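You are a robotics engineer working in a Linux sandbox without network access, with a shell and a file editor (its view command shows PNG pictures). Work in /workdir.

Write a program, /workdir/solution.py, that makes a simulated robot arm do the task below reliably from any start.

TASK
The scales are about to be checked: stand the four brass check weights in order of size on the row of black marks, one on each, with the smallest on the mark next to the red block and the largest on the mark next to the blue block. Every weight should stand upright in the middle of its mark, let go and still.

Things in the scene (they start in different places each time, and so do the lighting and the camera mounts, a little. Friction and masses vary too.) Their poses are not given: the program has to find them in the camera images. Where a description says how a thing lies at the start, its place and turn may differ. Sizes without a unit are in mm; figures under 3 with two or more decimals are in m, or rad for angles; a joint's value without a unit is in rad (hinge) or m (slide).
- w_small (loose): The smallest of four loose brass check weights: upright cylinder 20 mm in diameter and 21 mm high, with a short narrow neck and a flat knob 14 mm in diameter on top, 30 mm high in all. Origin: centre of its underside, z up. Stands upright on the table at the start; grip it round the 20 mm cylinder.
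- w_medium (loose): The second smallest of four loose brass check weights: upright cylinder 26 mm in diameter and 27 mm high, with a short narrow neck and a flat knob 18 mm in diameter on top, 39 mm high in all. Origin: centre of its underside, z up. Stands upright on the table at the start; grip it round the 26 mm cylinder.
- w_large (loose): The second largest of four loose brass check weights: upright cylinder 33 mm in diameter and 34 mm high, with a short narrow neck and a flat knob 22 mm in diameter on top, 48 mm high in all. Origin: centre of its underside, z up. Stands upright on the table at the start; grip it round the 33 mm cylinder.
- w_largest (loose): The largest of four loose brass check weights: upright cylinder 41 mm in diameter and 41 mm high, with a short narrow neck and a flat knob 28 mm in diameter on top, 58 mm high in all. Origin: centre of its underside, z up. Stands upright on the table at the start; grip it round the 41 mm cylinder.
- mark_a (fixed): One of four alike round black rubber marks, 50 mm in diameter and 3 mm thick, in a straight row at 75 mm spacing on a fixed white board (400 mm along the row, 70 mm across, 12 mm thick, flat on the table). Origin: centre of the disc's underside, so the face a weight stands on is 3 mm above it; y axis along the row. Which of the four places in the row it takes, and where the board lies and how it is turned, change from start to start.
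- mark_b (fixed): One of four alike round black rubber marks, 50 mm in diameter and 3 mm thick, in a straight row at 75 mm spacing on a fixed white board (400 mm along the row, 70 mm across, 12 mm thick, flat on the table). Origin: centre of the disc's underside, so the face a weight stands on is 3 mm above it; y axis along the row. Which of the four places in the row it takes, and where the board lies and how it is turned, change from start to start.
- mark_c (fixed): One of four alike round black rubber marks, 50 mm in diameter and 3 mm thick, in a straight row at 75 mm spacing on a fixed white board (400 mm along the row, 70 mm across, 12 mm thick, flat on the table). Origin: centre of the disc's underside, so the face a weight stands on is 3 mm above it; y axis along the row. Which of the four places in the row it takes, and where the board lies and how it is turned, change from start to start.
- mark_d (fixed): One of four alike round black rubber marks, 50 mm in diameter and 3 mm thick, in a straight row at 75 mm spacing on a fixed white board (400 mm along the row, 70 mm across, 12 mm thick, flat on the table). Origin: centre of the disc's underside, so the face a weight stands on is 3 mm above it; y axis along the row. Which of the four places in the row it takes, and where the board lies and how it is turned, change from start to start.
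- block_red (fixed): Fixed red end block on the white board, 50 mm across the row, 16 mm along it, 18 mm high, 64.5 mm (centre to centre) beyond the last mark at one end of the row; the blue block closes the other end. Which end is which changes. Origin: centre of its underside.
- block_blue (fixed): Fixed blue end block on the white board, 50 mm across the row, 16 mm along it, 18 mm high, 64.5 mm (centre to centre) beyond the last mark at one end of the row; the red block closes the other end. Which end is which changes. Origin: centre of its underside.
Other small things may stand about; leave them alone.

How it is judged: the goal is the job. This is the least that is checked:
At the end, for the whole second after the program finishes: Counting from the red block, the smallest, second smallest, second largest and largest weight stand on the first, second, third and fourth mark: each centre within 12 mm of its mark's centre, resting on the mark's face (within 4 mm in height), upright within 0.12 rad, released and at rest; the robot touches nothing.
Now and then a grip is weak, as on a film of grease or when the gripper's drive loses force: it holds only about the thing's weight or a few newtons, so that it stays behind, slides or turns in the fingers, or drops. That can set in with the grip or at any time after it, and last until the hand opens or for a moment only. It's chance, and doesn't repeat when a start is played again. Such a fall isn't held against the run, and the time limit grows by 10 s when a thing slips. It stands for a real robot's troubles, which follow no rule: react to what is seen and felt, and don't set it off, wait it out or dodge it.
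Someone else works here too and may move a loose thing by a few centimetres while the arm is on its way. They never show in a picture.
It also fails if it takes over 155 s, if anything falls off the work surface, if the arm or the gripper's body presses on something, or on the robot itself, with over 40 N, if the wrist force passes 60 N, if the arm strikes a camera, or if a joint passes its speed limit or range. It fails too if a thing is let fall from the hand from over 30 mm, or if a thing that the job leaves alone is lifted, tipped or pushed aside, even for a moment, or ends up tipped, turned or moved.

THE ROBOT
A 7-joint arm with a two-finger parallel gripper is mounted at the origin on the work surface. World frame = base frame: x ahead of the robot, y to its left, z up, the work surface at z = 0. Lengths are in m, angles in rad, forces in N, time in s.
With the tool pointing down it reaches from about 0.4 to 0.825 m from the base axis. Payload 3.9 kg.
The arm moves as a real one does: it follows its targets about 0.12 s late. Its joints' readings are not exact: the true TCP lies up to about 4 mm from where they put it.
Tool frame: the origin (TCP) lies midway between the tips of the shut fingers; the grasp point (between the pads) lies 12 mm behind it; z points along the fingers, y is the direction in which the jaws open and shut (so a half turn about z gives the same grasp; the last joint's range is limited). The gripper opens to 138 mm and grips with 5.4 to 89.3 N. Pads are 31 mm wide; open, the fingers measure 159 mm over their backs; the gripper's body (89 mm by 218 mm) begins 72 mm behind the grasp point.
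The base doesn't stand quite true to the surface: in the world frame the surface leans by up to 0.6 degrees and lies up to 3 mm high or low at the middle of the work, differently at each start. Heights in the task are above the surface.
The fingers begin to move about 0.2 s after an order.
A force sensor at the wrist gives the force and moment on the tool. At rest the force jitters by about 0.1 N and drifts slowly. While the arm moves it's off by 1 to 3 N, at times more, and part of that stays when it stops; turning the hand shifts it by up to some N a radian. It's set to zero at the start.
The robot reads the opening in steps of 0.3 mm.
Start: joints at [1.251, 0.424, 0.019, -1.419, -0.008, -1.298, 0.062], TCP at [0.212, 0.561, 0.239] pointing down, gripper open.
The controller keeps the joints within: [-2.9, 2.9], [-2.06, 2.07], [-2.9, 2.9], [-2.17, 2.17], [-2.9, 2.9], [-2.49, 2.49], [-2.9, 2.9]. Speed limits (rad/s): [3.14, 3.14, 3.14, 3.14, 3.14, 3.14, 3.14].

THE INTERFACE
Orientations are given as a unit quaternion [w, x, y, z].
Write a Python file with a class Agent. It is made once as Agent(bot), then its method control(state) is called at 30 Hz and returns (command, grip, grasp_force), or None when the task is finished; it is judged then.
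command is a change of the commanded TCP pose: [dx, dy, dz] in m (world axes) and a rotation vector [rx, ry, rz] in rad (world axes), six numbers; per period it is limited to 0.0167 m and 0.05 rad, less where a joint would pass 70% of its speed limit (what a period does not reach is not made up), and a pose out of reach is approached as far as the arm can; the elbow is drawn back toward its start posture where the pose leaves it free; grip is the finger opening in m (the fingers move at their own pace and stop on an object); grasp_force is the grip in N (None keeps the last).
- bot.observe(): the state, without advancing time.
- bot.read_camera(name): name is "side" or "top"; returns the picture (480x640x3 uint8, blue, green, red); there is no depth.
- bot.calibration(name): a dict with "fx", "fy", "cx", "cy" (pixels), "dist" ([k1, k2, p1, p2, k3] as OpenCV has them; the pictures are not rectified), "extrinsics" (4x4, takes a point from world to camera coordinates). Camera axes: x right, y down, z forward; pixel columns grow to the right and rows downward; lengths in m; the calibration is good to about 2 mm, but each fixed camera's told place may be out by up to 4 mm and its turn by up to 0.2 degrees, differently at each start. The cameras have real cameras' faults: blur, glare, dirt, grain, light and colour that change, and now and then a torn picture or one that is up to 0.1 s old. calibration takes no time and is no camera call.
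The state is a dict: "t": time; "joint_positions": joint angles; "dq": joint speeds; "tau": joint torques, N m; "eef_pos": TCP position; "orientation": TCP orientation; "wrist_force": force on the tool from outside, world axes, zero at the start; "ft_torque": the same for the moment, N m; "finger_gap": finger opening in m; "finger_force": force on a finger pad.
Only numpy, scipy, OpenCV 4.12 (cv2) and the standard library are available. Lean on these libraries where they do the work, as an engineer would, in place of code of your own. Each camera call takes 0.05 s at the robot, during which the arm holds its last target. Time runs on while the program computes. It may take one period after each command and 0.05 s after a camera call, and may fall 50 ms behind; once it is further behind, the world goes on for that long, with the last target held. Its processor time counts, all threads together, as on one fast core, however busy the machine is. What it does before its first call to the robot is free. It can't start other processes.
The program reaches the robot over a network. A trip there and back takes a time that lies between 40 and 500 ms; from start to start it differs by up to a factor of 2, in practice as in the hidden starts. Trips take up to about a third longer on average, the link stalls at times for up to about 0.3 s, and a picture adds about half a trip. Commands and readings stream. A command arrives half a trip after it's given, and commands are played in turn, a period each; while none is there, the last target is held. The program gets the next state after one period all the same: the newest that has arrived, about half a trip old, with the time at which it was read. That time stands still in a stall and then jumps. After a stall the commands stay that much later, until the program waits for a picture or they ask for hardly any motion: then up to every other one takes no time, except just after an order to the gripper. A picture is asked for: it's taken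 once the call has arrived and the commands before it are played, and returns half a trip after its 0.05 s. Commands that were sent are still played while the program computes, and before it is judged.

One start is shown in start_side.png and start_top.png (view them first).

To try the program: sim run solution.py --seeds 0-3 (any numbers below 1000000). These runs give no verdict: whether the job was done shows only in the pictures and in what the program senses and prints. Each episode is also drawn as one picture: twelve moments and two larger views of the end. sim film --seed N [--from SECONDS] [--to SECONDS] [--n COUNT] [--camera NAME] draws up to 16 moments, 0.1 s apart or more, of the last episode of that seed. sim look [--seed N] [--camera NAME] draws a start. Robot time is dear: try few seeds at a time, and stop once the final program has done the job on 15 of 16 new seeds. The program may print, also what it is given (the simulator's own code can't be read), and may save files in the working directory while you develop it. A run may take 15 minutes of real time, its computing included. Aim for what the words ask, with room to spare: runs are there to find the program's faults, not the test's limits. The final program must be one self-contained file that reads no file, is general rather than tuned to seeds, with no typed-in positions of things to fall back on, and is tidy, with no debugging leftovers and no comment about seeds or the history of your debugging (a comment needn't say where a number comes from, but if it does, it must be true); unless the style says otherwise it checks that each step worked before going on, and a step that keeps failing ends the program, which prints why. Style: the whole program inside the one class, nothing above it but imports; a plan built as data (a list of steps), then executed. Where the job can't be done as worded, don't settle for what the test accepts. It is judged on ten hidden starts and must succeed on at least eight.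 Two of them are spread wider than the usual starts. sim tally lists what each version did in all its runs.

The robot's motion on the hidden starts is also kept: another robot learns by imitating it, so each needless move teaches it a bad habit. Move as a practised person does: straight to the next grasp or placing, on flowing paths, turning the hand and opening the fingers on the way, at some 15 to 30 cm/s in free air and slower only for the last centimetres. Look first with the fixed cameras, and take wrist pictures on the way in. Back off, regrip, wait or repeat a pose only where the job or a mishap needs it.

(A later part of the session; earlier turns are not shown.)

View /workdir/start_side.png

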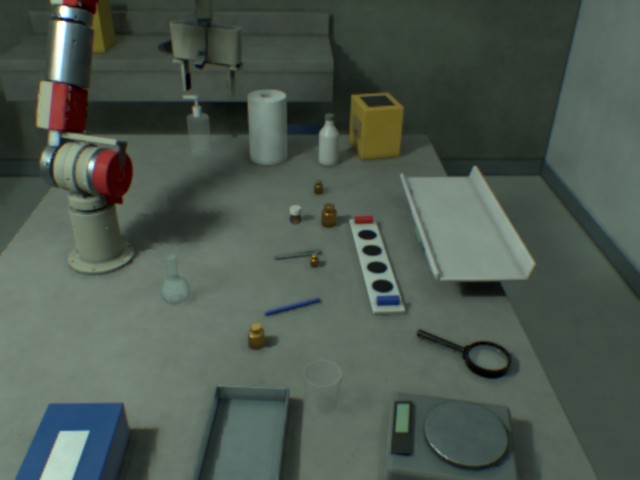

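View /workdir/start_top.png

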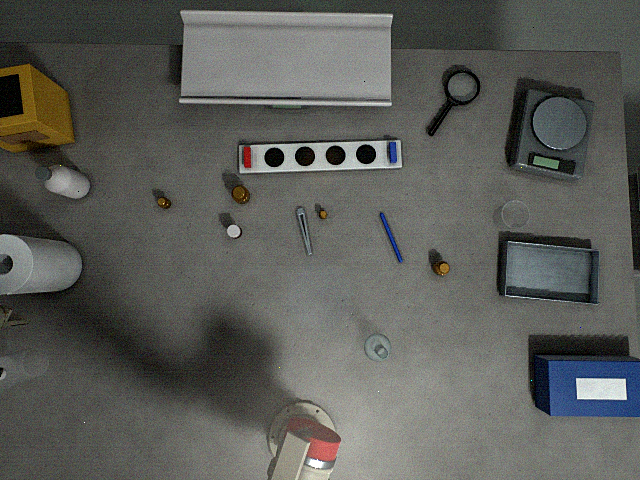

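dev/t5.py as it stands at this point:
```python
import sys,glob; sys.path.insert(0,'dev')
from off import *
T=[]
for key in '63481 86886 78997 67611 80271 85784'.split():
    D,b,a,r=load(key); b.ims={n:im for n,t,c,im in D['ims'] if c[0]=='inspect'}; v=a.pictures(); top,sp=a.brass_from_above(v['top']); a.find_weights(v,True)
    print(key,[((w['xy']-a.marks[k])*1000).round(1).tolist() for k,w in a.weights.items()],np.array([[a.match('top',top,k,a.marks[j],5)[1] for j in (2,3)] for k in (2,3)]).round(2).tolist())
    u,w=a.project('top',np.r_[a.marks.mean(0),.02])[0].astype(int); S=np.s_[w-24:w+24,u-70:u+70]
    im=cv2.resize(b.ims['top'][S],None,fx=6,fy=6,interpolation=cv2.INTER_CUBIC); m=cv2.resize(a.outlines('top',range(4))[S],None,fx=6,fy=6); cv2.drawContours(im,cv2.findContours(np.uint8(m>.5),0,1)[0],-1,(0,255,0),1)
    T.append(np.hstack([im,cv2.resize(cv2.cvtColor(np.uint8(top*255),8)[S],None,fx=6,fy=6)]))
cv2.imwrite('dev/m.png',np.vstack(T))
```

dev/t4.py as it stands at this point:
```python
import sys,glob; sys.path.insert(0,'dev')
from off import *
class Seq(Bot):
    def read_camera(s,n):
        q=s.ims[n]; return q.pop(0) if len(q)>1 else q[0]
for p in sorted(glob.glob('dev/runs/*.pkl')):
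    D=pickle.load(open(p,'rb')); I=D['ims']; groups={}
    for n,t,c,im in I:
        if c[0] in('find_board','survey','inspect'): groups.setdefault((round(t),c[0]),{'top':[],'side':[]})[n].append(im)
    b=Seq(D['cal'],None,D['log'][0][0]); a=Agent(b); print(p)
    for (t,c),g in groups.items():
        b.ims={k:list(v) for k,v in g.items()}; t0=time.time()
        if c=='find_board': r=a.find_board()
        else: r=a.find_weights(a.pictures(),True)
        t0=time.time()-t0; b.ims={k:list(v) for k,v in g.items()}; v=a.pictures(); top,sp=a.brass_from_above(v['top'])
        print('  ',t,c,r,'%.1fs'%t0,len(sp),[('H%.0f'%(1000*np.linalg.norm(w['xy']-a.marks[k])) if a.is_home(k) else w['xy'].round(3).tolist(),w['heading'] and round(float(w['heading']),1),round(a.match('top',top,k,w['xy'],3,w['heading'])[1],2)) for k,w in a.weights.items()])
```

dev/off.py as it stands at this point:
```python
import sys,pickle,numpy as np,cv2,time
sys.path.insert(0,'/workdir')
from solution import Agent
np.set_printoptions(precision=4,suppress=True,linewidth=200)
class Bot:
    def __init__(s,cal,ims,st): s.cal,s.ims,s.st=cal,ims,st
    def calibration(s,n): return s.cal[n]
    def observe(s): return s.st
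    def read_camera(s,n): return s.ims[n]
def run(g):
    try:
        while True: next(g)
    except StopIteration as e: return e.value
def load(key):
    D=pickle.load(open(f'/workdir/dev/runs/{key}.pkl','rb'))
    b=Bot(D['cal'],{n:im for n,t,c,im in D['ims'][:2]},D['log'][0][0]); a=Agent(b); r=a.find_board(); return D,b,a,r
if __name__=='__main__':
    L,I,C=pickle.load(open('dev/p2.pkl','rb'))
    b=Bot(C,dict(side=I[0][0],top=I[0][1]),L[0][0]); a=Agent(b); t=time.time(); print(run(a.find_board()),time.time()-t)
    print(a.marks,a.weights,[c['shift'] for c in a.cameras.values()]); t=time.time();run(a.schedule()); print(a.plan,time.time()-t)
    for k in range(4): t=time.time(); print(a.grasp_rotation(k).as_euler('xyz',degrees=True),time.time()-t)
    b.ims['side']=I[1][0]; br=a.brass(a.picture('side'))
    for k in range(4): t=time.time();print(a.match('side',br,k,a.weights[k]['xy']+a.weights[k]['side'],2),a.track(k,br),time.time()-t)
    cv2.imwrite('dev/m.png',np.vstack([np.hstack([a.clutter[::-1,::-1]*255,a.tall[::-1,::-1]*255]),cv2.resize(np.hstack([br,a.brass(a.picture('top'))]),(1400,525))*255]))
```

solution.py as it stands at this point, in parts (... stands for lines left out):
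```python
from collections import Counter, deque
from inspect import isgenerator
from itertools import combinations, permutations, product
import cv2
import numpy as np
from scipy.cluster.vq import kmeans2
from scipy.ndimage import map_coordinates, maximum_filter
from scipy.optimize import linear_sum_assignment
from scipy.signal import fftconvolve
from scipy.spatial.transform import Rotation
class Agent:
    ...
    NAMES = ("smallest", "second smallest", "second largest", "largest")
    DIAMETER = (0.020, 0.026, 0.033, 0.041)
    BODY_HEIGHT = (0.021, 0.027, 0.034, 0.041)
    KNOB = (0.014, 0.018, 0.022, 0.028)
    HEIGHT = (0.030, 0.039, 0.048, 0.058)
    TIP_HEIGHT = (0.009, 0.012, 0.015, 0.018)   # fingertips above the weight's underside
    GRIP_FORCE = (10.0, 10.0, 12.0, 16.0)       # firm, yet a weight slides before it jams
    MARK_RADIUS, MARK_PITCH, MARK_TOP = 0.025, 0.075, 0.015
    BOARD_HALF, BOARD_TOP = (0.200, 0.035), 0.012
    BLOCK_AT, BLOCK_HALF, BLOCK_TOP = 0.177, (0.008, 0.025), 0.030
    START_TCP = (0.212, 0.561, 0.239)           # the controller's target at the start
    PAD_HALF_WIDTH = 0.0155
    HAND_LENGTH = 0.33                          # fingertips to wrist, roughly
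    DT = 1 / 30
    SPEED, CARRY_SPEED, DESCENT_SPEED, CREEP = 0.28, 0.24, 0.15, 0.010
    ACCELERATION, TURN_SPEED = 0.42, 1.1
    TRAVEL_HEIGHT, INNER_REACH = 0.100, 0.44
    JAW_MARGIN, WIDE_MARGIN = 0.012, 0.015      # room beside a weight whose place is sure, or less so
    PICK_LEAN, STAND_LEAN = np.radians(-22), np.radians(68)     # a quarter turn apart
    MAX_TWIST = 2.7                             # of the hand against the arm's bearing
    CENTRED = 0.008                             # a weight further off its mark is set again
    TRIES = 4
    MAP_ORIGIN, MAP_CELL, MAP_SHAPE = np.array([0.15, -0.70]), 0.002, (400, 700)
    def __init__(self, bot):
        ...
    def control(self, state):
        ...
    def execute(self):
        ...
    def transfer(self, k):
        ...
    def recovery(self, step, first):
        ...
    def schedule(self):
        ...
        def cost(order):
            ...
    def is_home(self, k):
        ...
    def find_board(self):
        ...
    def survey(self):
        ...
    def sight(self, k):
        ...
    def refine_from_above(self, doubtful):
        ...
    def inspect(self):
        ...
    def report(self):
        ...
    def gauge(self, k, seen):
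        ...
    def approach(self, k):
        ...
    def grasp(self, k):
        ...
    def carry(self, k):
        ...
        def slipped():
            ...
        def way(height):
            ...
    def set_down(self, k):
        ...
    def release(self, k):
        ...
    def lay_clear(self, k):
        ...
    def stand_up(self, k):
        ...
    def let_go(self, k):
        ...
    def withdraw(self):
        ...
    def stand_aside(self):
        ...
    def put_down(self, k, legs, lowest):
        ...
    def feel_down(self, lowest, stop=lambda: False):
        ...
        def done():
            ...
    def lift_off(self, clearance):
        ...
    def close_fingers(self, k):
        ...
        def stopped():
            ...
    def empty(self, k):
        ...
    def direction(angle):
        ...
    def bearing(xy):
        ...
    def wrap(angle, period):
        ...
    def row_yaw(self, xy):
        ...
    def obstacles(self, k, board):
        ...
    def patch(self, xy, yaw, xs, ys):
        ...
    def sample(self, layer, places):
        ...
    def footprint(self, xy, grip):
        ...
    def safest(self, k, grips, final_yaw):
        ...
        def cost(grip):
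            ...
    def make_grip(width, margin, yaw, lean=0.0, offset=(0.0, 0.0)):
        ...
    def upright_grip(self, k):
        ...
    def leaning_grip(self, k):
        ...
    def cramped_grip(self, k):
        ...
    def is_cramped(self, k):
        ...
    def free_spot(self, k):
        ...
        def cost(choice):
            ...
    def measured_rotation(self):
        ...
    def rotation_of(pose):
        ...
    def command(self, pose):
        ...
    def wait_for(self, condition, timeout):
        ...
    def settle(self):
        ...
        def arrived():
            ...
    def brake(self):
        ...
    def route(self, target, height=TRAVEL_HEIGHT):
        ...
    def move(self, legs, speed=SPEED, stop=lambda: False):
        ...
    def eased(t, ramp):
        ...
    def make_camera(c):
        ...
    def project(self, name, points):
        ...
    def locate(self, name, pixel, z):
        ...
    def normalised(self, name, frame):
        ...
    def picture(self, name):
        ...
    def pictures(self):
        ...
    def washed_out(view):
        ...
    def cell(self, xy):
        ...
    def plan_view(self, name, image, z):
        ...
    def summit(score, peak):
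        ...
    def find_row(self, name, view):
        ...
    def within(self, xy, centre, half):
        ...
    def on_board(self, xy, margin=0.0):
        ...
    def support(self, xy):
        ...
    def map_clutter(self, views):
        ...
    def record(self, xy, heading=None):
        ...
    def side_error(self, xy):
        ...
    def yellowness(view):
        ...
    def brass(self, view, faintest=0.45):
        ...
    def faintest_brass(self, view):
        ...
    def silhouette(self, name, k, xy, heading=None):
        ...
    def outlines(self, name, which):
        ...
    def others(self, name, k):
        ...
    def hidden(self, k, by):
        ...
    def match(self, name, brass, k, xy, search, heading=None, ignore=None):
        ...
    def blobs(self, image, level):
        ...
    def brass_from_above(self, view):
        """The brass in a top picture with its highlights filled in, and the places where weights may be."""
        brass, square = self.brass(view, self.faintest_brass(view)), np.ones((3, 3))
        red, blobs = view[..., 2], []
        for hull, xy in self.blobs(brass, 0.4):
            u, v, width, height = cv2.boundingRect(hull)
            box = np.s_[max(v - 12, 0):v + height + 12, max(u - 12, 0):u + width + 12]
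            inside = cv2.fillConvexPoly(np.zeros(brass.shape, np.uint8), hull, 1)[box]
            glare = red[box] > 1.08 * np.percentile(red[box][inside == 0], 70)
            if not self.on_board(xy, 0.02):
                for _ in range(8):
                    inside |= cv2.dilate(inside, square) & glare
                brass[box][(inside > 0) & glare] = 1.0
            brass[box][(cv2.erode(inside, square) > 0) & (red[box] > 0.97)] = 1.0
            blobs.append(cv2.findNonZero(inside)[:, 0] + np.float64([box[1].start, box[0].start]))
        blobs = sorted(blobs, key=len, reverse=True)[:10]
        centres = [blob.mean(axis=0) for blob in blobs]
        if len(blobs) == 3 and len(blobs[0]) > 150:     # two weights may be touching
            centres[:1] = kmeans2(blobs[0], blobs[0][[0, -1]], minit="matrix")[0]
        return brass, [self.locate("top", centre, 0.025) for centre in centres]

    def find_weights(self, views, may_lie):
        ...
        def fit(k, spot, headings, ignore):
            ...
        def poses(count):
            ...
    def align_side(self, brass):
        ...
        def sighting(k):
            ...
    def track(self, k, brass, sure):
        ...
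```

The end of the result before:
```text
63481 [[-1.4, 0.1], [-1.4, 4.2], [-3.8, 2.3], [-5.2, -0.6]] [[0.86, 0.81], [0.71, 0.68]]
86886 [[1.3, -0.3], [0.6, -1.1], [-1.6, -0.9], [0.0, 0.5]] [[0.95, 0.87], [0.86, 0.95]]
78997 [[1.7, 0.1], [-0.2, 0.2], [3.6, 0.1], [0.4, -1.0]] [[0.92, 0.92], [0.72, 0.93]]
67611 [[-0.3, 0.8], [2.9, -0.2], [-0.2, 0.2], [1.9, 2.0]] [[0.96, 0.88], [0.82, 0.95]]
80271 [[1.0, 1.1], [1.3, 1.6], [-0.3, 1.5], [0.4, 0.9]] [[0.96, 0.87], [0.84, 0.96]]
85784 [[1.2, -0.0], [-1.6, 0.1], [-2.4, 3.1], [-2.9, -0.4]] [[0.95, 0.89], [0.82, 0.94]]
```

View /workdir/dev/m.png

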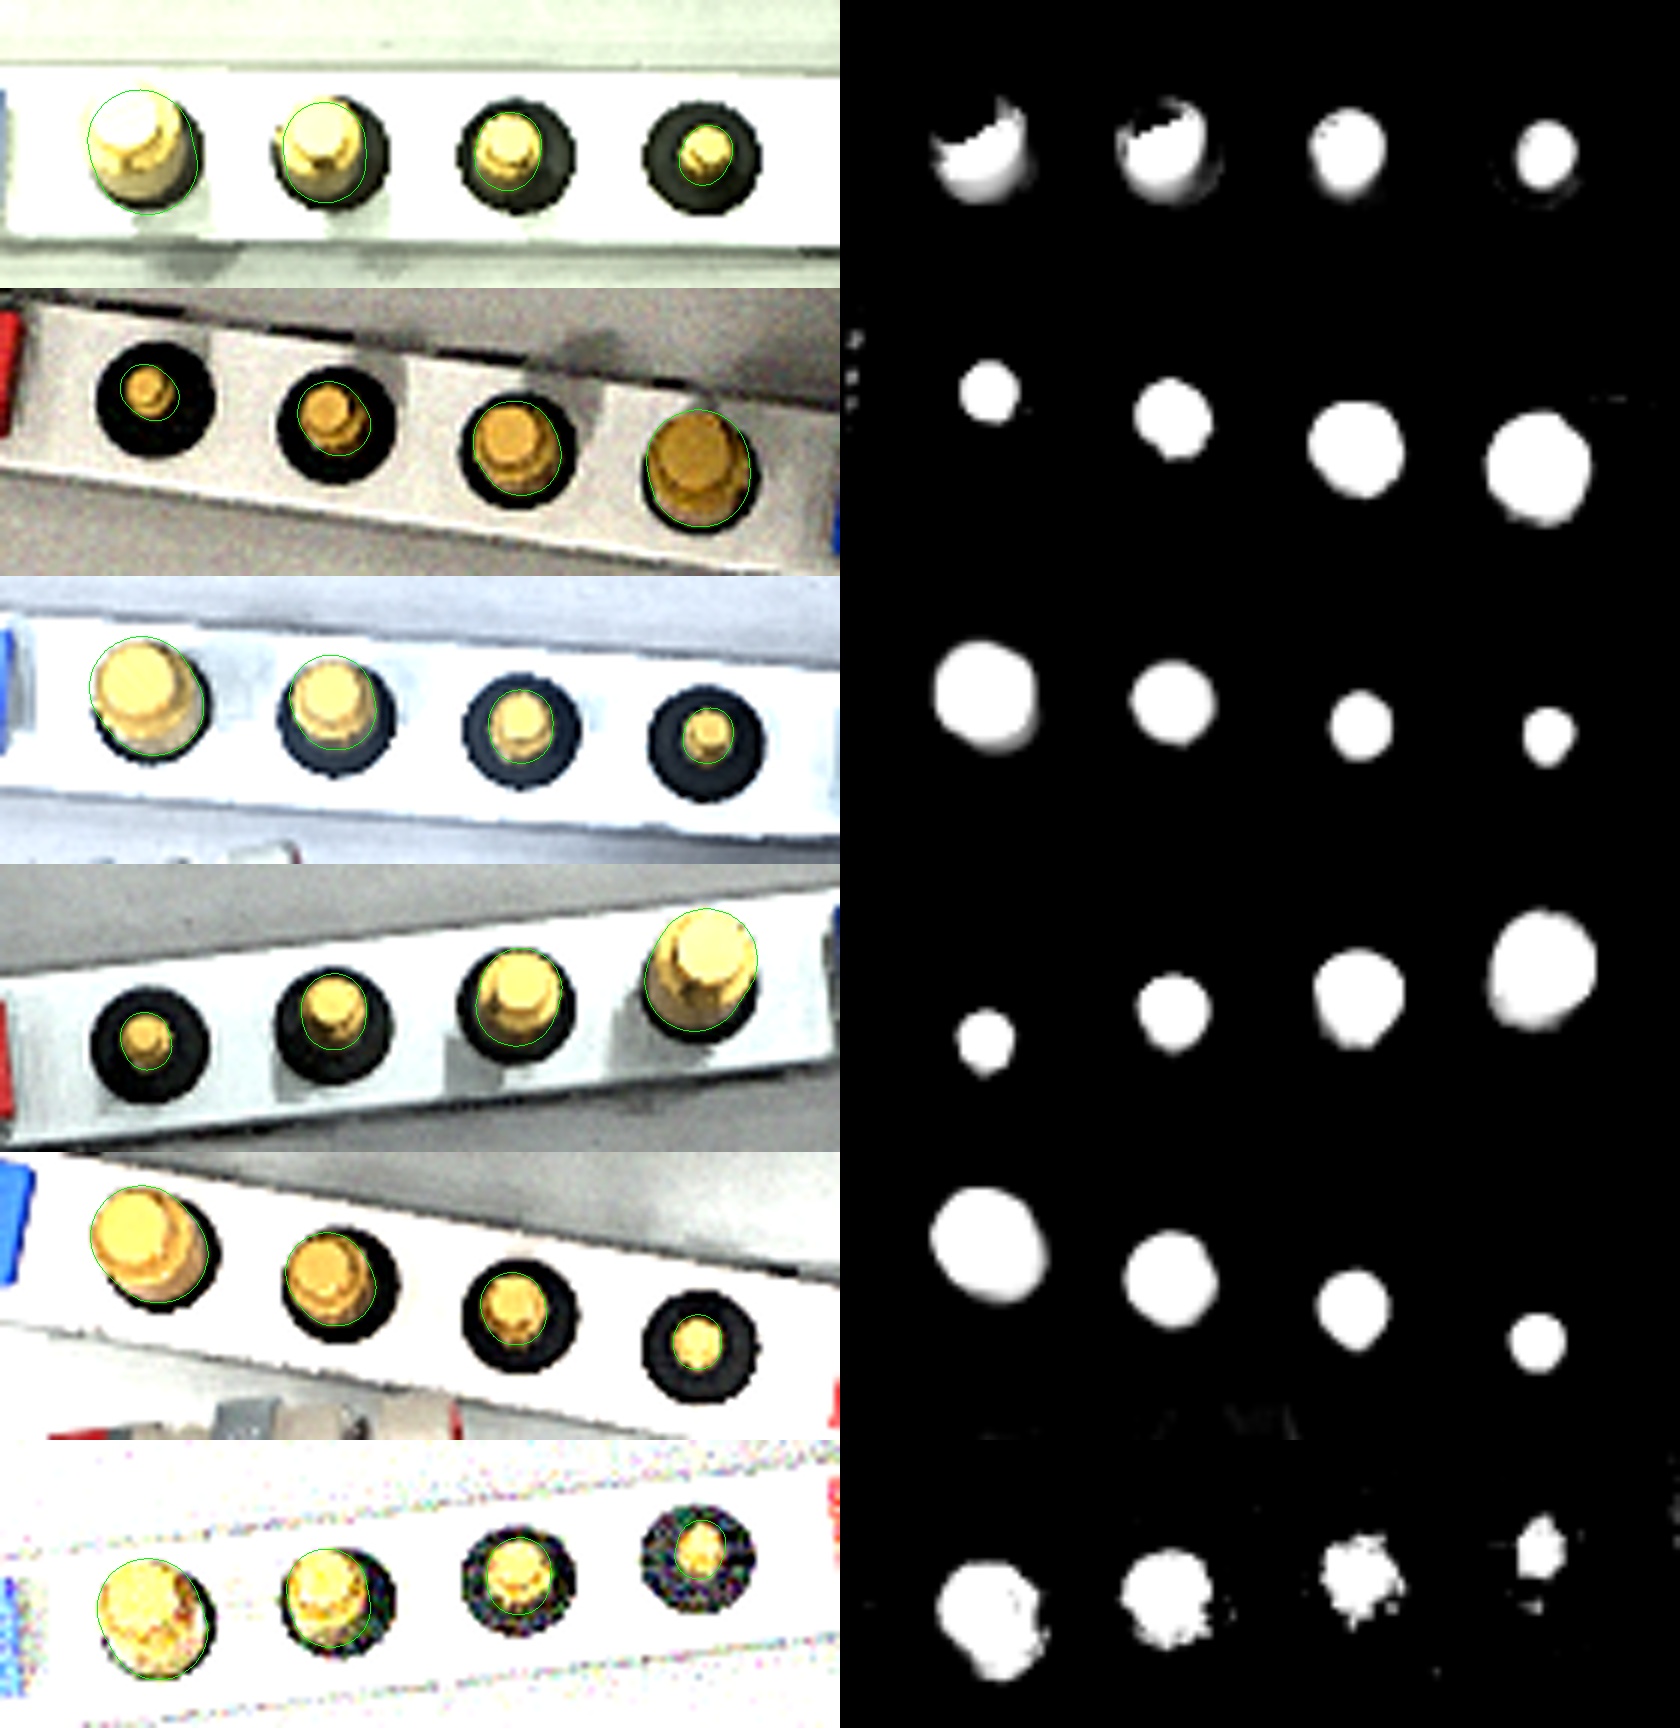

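```bash
cd /workdir; python3 - <<'E'
s=open('solution.py').read()
a=s.index("            glare = red[box]"); b=s.index("            brass[box][(cv2.erode")
s=s[:a]+'''            ground = np.percentile(red[box][inside == 0], 70)
            if self.on_board(xy, 0.02):         # on the white board, a highlight shows only against a mark
                glare = (red[box] > 0.92 * ground) & (discs[box] > 0)
            else:
                glare = red[box] > 1.08 * ground
            for _ in range(8):
                inside |= cv2.dilate(inside, square) & glare
            brass[box][(inside > 0) & glare] = 1.0
'''+s[b:]
s=s.replace('''        red, blobs = view[..., 2], []
''','''        red, discs, blobs = view[..., 2], np.zeros(brass.shape, np.uint8), []
        rim = (self.MARK_RADIUS - 0.003) * self.direction(np.linspace(0, 2 * np.pi, 24)).T
        for mark in self.marks:
            outline = self.project("top", np.c_[mark + rim, np.full(len(rim), self.MARK_TOP)])
            cv2.fillConvexPoly(discs, np.int32(np.round(outline)), 1)
''').replace("np.zeros(brass.shape, np.uint8), hull, 1)","np.zeros_like(discs), hull, 1)")
open('solution.py','w').write(s)
E
python3 dev/t5.py; python3 dev/t4.py | grep -v find_board | cut -c1-200; sim run solution.py --seeds 200-207
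```

```text
63481 [[-1.4, 0.1], [-1.4, 4.2], [-1.8, 3.2], [-3.9, 0.4]] [[0.94, 0.93], [0.81, 0.87]]
86886 [[1.3, -0.3], [0.6, -1.1], [-1.6, -0.9], [0.0, 0.5]] [[0.95, 0.87], [0.86, 0.95]]
78997 [[1.7, 0.1], [-0.2, 0.2], [3.6, 0.1], [0.5, -1.0]] [[0.92, 0.92], [0.72, 0.93]]
67611 [[-0.3, 0.8], [2.9, -0.2], [-0.2, 0.2], [1.9, 2.0]] [[0.96, 0.88], [0.82, 0.95]]
80271 [[1.0, 1.1], [1.3, 1.6], [-0.3, 1.5], [0.3, 0.9]] [[0.96, 0.87], [0.84, 0.96]]
85784 [[1.2, -0.0], [-1.6, 0.1], [-2.2, 3.2], [-3.0, -0.3]] [[0.95, 0.88], [0.82, 0.94]]
dev/runs/18186.pkl
   27 survey None 1.3s 4 [([0.416, 0.186], None, 0.92), ('H3', None, 0.94), ([0.754, -0.181], 1.5, 0.95), ('H3', None, 0.95)]
   81 inspect None 0.9s 4 [('H1', None, 0.94), ('H4', None, 0.95), ('H1', None, 0.94), ('H2', None, 0.93)]
dev/runs/25754.pkl
   34 inspect None 1.3s 4 [([0.631, 0.112], None, 0.94), ('H1', None, 0.95), ('H1', None, 0.96), ('H7', None, 0.95)]
   44 inspect None 1.1s 4 [('H1', None, 0.94), ('H1', None, 0.95), ('H1', None, 0.96), ('H7', None, 0.95)]
dev/runs/33958.pkl
   11 survey None 0.9s 6 [([0.424, -0.179], None, 0.63), ([0.451, 0.138], 1.3, 0.95), ([0.363, -0.408], None, 0.94), ([0.541, 0.196], None, 0.96)]
   58 inspect nothing looks like the smallest weight 0.7s 5 []
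   62 survey None 1.9s 9 [('H2', None, 0.84), ('H5', None, 0.86), ('H2', None, 0.95), ('H2', None, 0.93)]
   66 inspect nothing looks like the smallest weight 1.9s 7 []
   69 survey None 1.4s 5 [('H2', None, 0.95), ('H4', None, 0.95), ('H2', None, 0.96), ('H1', None, 0.96)]
   71 inspect None 0.9s 4 [('H2', None, 0.96), ('H4', None, 0.96), ('H2', None, 0.96), ('H1', None, 0.95)]
dev/runs/55716.pkl
   39 inspect None 1.0s 5 [('H3', None, 0.93), ('H2', None, 0.95), ('H1', None, 0.96), ('H3', None, 0.96)]
dev/runs/56312.pkl
   34 survey None 0.7s 4 [('H2', None, 0.95), ('H1', None, 0.96), ('H2', None, 0.96), ('H3', None, 0.96)]
dev/runs/59320.pkl
   36 inspect None 1.0s 4 [('H5', None, 0.96), ('H1', None, 0.96), ('H2', None, 0.94), ('H1', None, 0.95)]
dev/runs/62150.pkl
   35 inspect None 1.1s 4 [('H2', None, 0.94), ('H3', None, 0.95), ('H1', None, 0.96), ('H4', None, 0.96)]
dev/runs/63481.pkl
   38 inspect None 0.9s 4 [('H1', None, 0.95), ('H4', None, 0.96), ('H4', None, 0.95), ('H4', None, 0.87)]
dev/runs/64667.pkl
   19 survey None 1.1s 4 [([0.554, 0.172], np.float64(0.0), 0.94), ('H3', None, 0.94), ([0.436, 0.018], None, 0.96), ([0.488, -0.327], None, 0.96)]
   73 inspect None 1.2s 4 [('H2', None, 0.94), ('H3', None, 0.94), ('H1', None, 0.93), ('H1', None, 0.94)]
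dev/runs/67611.pkl
   43 survey None 1.3s 4 [('H1', None, 0.95), ([0.503, 0.009], np.float64(0.0), 0.95), ('H0', None, 0.96), ('H3', None, 0.96)]
   81 inspect None 0.8s 4 [('H1', None, 0.95), ('H3', None, 0.96), ('H0', None, 0.96), ('H3', None, 0.96)]
dev/runs/78997.pkl
   27 survey None 0.8s 4 [([0.512, -0.126], 5.4, 0.95), ('H0', None, 0.96), ([0.532, -0.397], None, 0.95), ('H1', None, 0.95)]
   57 survey None 1.1s 4 [([0.38, -0.319], None, 0.94), ('H0', None, 0.95), ([0.532, -0.397], None, 0.95), ('H1', None, 0.94)]
   76 inspect None 1.3s 4 [('H2', None, 0.95), ('H0', None, 0.94), ('H4', None, 0.92), ('H1', None, 0.93)]
dev/runs/80271.pkl
   35 inspect None 1.2s 4 [('H2', None, 0.95), ('H2', None, 0.95), ('H2', None, 0.96), ('H1', None, 0.96)]
dev/runs/85784.pkl
   20 survey None 1.0s 5 [('H2', None, 0.94), ([0.46, -0.051], None, 0.96), ([0.518, 0.154], None, 0.94), ([0.449, -0.301], 0.1, 0.95)]
   58 survey None 0.7s 4 [('H1', None, 0.89), ([0.453, -0.049], None, 0.95), ('H3', None, 0.94), ('H3', None, 0.95)]
   69 inspect None 0.7s 5 [('H1', None, 0.93), ('H2', None, 0.92), ('H4', None, 0.95), ('H3', None, 0.94)]
dev/runs/86327.pkl
   40 inspect None 0.8s 4 [('H2', None, 0.94), ('H3', None, 0.95), ('H2', None, 0.96), ('H3', None, 0.95)]
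dev/runs/86886.pkl
   36 inspect None 0.6s 4 [('H1', None, 0.94), ('H1', None, 0.95), ('H2', None, 0.96), ([0.597, -0.018], None, 0.96)]
   44 inspect None 0.6s 4 [('H1', None, 0.94), ('H1', None, 0.96), ('H2', None, 0.96), ('H0', None, 0.95)]
dev/runs/91111.pkl
   22 survey None 0.7s 4 [('H4', None, 0.95), ([0.413, -0.135], None, 0.96), ([0.767, 0.071], 4.8, 0.92), ([0.536, -0.374], None, 0.94)]
dev/runs/99441.pkl
   33 inspect None 1.1s 4 [('H4', None, 0.94), ('H4', None, 0.95), ('H2', None, 0.96), ('H3', None, 0.96)]
seed 200: ran (35.55 s, 0.51 s of it while the program computed)
  peaks (forces smoothed over 0.04 s; joint_speed as a share of its limit): {'wrist_N': 18.99, 'joint_speed': 0.2}
  printed:
    Done. Seen off centre, smallest first (mm): 2.0, 1.4, 1.9, 0.9
seed 201: ran (36.66 s, 0.67 s of it while the program computed)
  peaks (forces smoothed over 0.04 s; joint_speed as a share of its limit): {'wrist_N': 19.81, 'joint_speed': 0.37}
  printed:
    Done. Seen off centre, smallest first (mm): 2.0, 0.7, 4.9, 0.3
seed 202: ran (42.3 s, 0.94 s of it while the program computed)
  peaks (forces smoothed over 0.04 s; joint_speed as a share of its limit): {'wrist_N': 15.18, 'joint_speed': 0.33}
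  printed:
    22.9 s, carry: the second largest weight slipped out of the fingers.
    Done. Seen off centre, smallest first (mm): 1.5, 1.2, 1.6, 0.9
seed 203: ran (38.55 s, 0.52 s of it while the program computed)
  peaks (forces smoothed over 0.04 s; joint_speed as a share of its limit): {'wrist_N': 15.1, 'joint_speed': 0.24}; upsets: ['w_small was moved 23 mm at 18.8 s']
  printed:
    19.2 s: the smallest weight has moved by 23 mm.
    Done. Seen off centre, smallest first (mm): 1.8, 0.8, 1.7, 4.6
seed 204: ran (37.16 s, 0.31 s of it while the program computed)
  peaks (forces smoothed over 0.04 s; joint_speed as a share of its limit): {'wrist_N': 15.94, 'joint_speed': 0.25}
  printed:
    Done. Seen off centre, smallest first (mm): 4.0, 5.0, 2.6, 5.6
seed 205: ran (36.36 s, 0.57 s of it while the program computed)
  peaks (forces smoothed over 0.04 s; joint_speed as a share of its limit): {'wrist_N': 9.31, 'joint_speed': 0.25}; upsets: ['w_small was moved 21 mm at 6.7 s']
  printed:
    18.4 s: the smallest weight has moved by 22 mm.
    Done. Seen off centre, smallest first (mm): 2.4, 1.5, 3.6, 0.4
seed 206: ran (39.53 s, 0.38 s of it while the program computed)
  peaks (forces smoothed over 0.04 s; joint_speed as a share of its limit): {'wrist_N': 13.22, 'joint_speed': 0.3}; upsets: ['w_small was moved 22 mm at 2.5 s']
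  printed:
    3.0 s: the smallest weight has moved by 22 mm.
    14.8 s, carry: the second largest weight slipped out of the fingers.
    Done. Seen off centre, smallest first (mm): 1.2, 0.8, 0.7, 2.4
seed 207: ran (41.73 s, 0.36 s of it while the program computed)
  peaks (forces smoothed over 0.04 s; joint_speed as a share of its limit): {'wrist_N': 15.07, 'joint_speed': 0.26}; upsets: ['w_small was moved 16 mm at 6.1 s']
  printed:
    10.7 s: the smallest weight has moved by 16 mm.
    30.4 s, carry: the second largest weight slipped out of the fingers.
    Done. Seen off centre, smallest first (mm): 5.1, 5.7, 1.3, 4.5
seed 200 drawn, picture: /workdir/pics/film_41_200.png
seed 201 drawn, picture: /workdir/pics/film_41_201.png
seed 202 drawn, picture: /workdir/pics/film_41_202.png
seed 203 drawn, picture: /workdir/pics/film_41_203.png
seed 204 drawn, picture: /workdir/pics/film_41_204.png
seed 205 drawn, picture: /workdir/pics/film_41_205.png
seed 206 drawn, picture: /workdir/pics/film_41_206.png
seed 207 drawn, picture: /workdir/pics/film_41_207.png
8 run
```

```bash
cd /workdir; sim run solution.py --seeds 208-215; python3 - <<'E'
import cv2,numpy as np,glob,subprocess,os
for part,seeds in enumerate((range(200,208),range(208,216))):
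    T=[]
    for s in seeds:
        p=subprocess.run(f'sim look --seed {s} --camera top',shell=True,capture_output=True,text=True).stdout.split()[-1]
        a=cv2.imread(p); f=cv2.imread(max(glob.glob(f'pics/film_*_{s}.png'),key=os.path.getmtime)); e=cv2.resize(f[675:,:600],(640,480),interpolation=cv2.INTER_CUBIC)
        t=np.hstack([a[100:370,90:570],e[100:370,90:570]]); cv2.putText(t,str(s),(4,20),0,.7,(0,0,255),2); T.append(t)
    cv2.imwrite(f'dev/end{part}.png',np.vstack([np.hstack(T[i:i+2]) for i in range(0,8,2)]))
E
```

View /workdir/dev/end0.png

View /workdir/dev/end1.png

```text
seed 208: ran (36.84 s, 0.64 s of it while the program computed)
  peaks (forces smoothed over 0.04 s; joint_speed as a share of its limit): {'wrist_N': 15.63, 'joint_speed': 0.41}
  printed:
    Done. Seen off centre, smallest first (mm): 0.5, 1.5, 0.3, 0.2
seed 209: ran (37.39 s, 0.68 s of it while the program computed)
  peaks (forces smoothed over 0.04 s; joint_speed as a share of its limit): {'wrist_N': 18.16, 'joint_speed': 0.46}
  printed:
    Done. Seen off centre, smallest first (mm): 5.9, 1.0, 3.7, 1.1
seed 210: ran (37.88 s, 0.3 s of it while the program computed)
  peaks (forces smoothed over 0.04 s; joint_speed as a share of its limit): {'wrist_N': 15.97, 'joint_speed': 0.38}; upsets: ['w_small was moved 23 mm at 5.8 s']
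  printed:
    Done. Seen off centre, smallest first (mm): 7.6, 5.3, 1.6, 3.3
seed 211: ran (48.94 s, 0.57 s of it while the program computed)
  peaks (forces smoothed over 0.04 s; joint_speed as a share of its limit): {'wrist_N': 19.95, 'joint_speed': 0.34}; upsets: ['w_small was moved 22 mm at 21.7 s']
  printed:
    13.7 s, carry: the second smallest weight slipped out of the fingers.
    22.5 s: the smallest weight has moved by 22 mm.
    34.1 s, carry: the second largest weight slipped out of the fingers.
    42.5 s, inspect: only 1 weights are in the top picture.
    42.5 s, inspect: only 1 weights are in the top picture.
    46.1 s, survey: only 2 weights are in the top picture.
    Done. Seen off centre, smallest first (mm): 1.8, 2.0, 1.6, 2.1
seed 212: ran (47.16 s, 0.5 s of it while the program computed)
  peaks (forces smoothed over 0.04 s; joint_speed as a share of its limit): {'wrist_N': 20.49, 'joint_speed': 0.44}
  printed:
    14.5 s, carry: the largest weight slipped out of the fingers.
    26.1 s, carry: the smallest weight slipped out of the fingers.
    26.9 s: the smallest weight has moved by 10 mm.
    Done. Seen off centre, smallest first (mm): 0.4, 4.0, 3.1, 0.5
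seed 213: stopped at 155.01 s: out of time (155.01 s, 1.32 s of it while the program computed)
  peaks (forces smoothed over 0.04 s; joint_speed as a share of its limit): {'wrist_N': 21.74, 'joint_speed': 0.57}
  printed:
    34.5 s, inspect: not upright in the middle of its mark: smallest, second smallest.
    48.2 s: the second smallest weight has moved by 18 mm.
    69.1 s, sight: the second smallest weight is not to be seen as expected.
    115.3 s: the smallest weight has moved by 19 mm.
    128.4 s, sight: the smallest weight is not to be seen as expected.
seed 214: ran (39.15 s, 0.58 s of it while the program computed)
  peaks (forces smoothed over 0.04 s; joint_speed as a share of its limit): {'wrist_N': 17.44, 'joint_speed': 0.36}; upsets: ['w_small was moved 24 mm at 11.4 s']
  printed:
    Done. Seen off centre, smallest first (mm): 3.3, 1.2, 2.7, 1.2
seed 215: ran (35.07 s, 0.27 s of it while the program computed)
  peaks (forces smoothed over 0.04 s; joint_speed as a share of its limit): {'wrist_N': 17.69, 'joint_speed': 0.31}; upsets: ['w_small was moved 25 mm at 2.0 s']
  printed:
    24.9 s: the smallest weight has moved by 26 mm.
    Done. Seen off centre, smallest first (mm): 2.2, 4.8, 0.3, 3.7
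seed 208 drawn, picture: /workdir/pics/film_49_208.png
seed 209 drawn, picture: /workdir/pics/film_49_209.png
seed 210 drawn, picture: /workdir/pics/film_49_210.png
seed 211 drawn, picture: /workdir/pics/film_49_211.png
seed 212 drawn, picture: /workdir/pics/film_49_212.png
seed 213 drawn, picture: /workdir/pics/film_49_213.png
seed 214 drawn, picture: /workdir/pics/film_49_214.png
seed 215 drawn, picture: /workdir/pics/film_49_215.png
8 run
```

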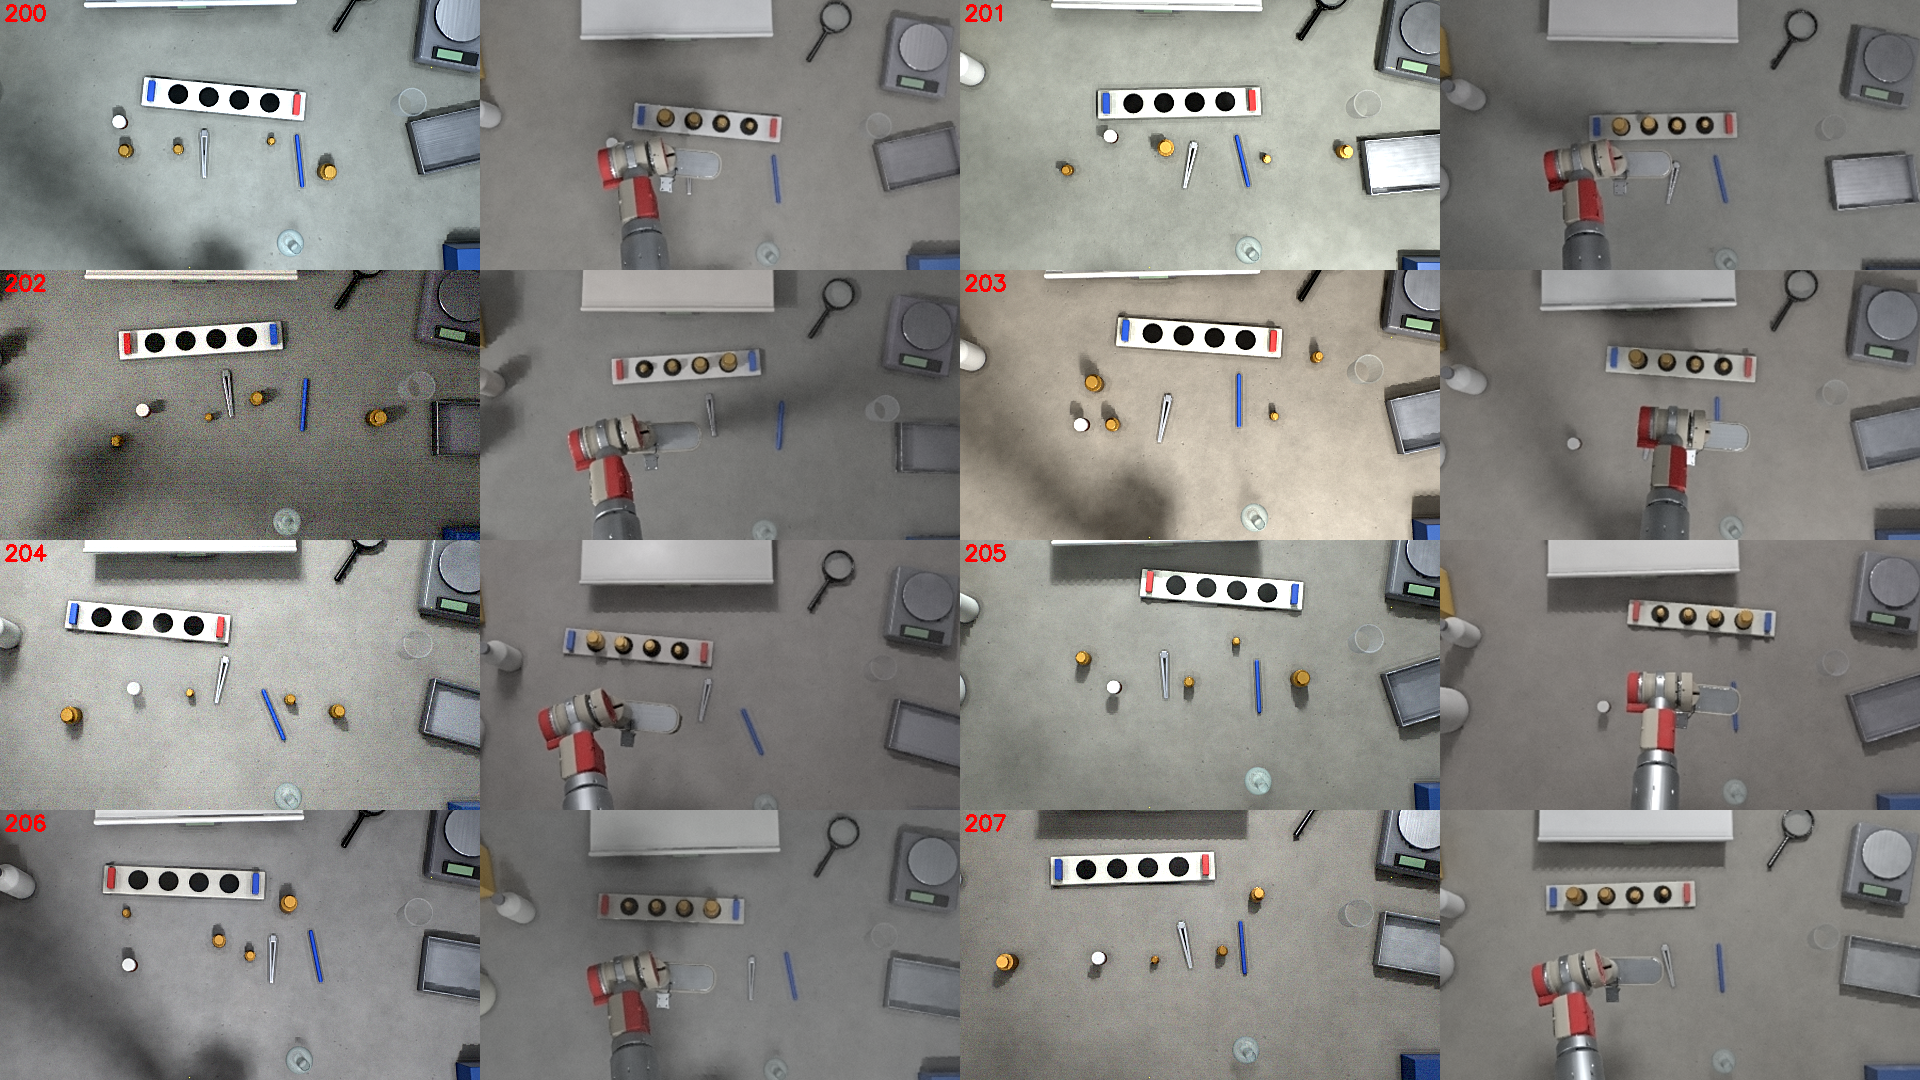

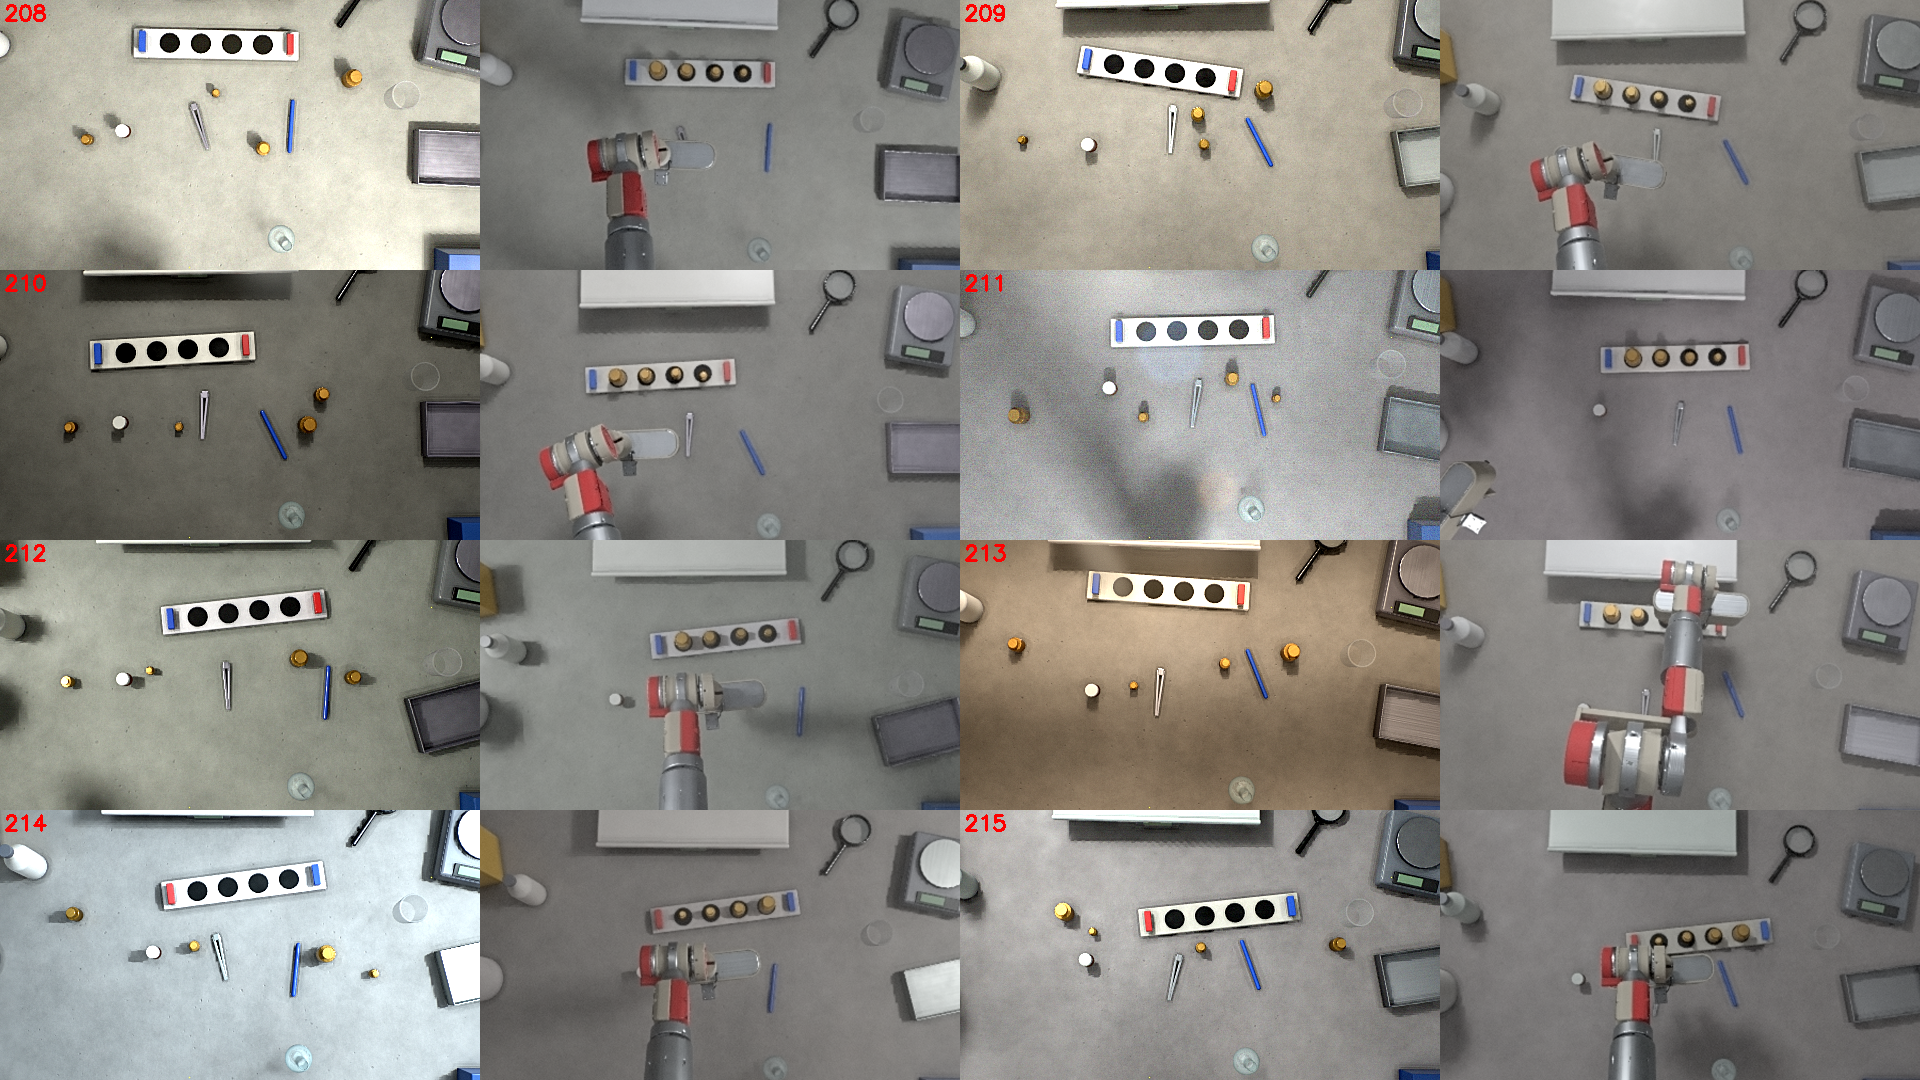

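```bash
cd /workdir; p=$(sim film --seed 213 --from 34 --to 35 --n 1 --camera top | awk '{print $NF}'); q=$(sim look --seed 213 --camera top | awk '{print $NF}'); python3 - $p $q <<'E'
import sys; sys.path.insert(0,'dev')
from off import *
D,b,a,r=load('56312'); im=cv2.imread(sys.argv[2]); br=a.brass(a.normalised('top',im))
f=cv2.imread(sys.argv[1]); print(f.shape); f=cv2.resize(f,(int(f.shape[1]*600/f.shape[0]),600))
z=cv2.resize(np.vstack([im[120:190,200:400],cv2.cvtColor(np.uint8(br*255),8)[120:190,200:400]]),(860,600))
cv2.imwrite('dev/m.png',np.hstack([f,z]))
E
sim tally | tail -8; grep -n -i -E "seed|debug|open\(|imwrite" solution.py; rm -f probe*.p* m_top.png m_side.png z.png
```

View /workdir/dev/m.png

```text
(450, 1200, 3)
version 11, dev/dbg.py: 2 runs, on seeds 17-18; peak wrist force 14 N, highest fall 0 mm, largest shift of a thing to be left alone 0 mm
version 12, dev/dbgdrop.py: 1 runs, on seeds 11; peak wrist force 16 N, highest fall 54 mm, largest shift of a thing to be left alone 17 mm
version 13, dev/dbgslid.py: 1 runs, on seeds 19; peak wrist force 33 N, highest fall 0 mm, largest shift of a thing to be left alone 0 mm
version 14, dev/dbgdrop.py: 2 runs, on seeds 13-14; peak wrist force 21 N, highest fall 65 mm, largest shift of a thing to be left alone 0 mm
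version 15, dev/dbgdrop.py: 1 runs, on seeds 13; peak wrist force 20 N, highest fall 62 mm, largest shift of a thing to be left alone 0 mm
version 16, solution.py: 6 runs, on seeds 100-105; peak wrist force 27 N, highest fall 0 mm, largest shift of a thing to be left alone 0 mm
version 17, dev/dbg.py: 2 runs, on seeds 100,105; peak wrist force 19 N, highest fall 0 mm, largest shift of a thing to be left alone 0 mm
version 18, solution.py as it stands: 16 runs, on seeds 200-215; peak wrist force 22 N, highest fall 3 mm, largest shift of a thing to be left alone 0 mm
```

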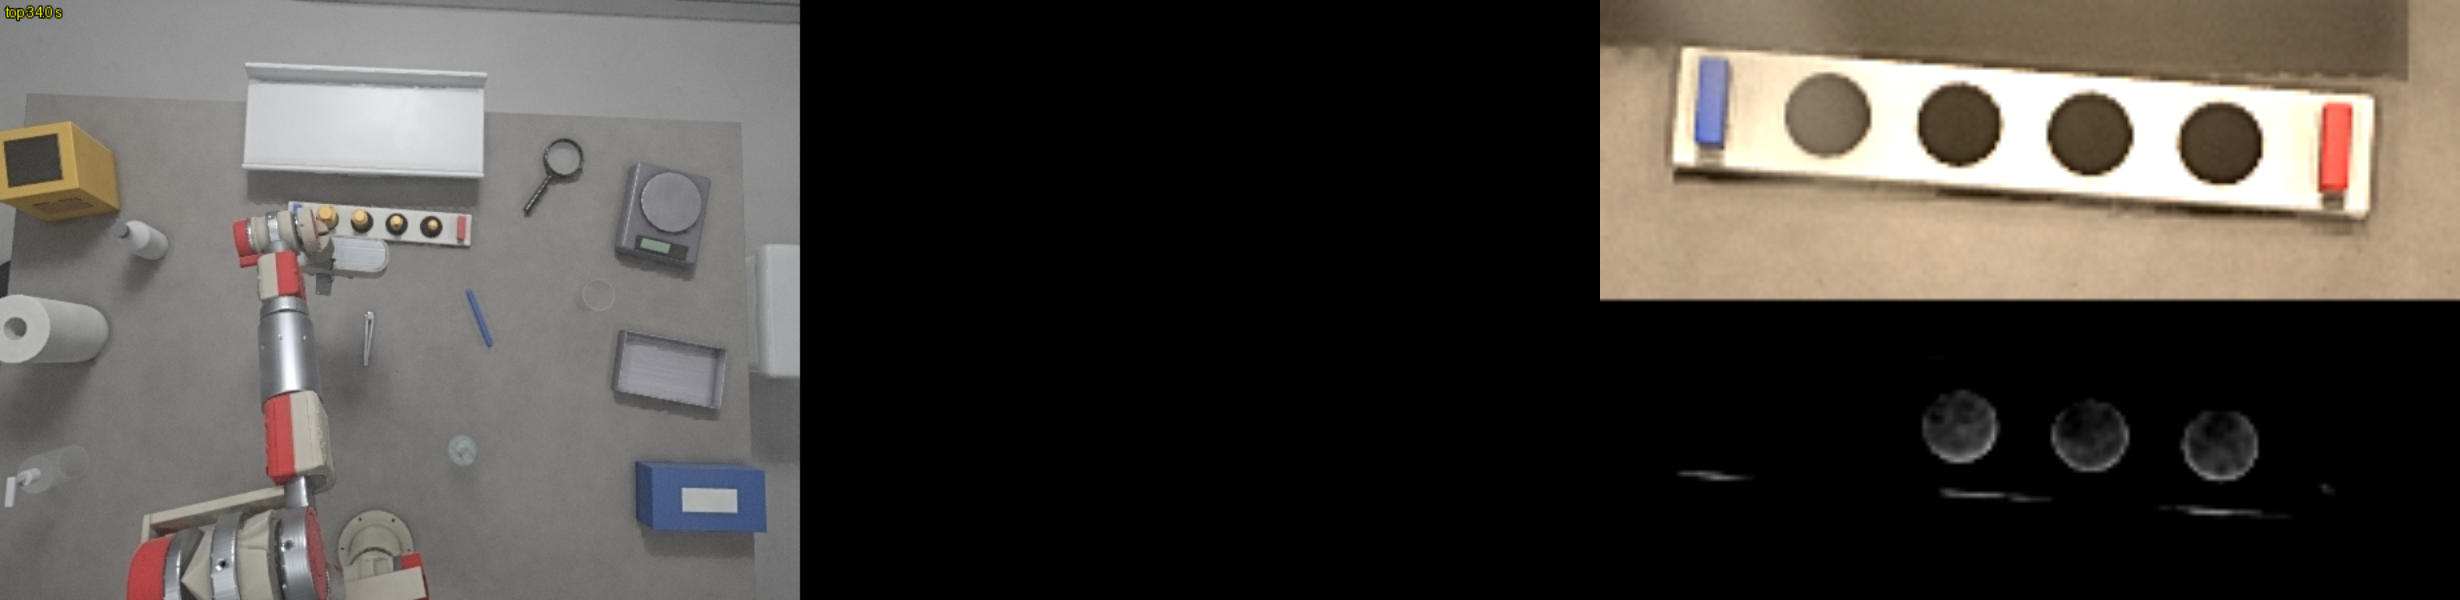

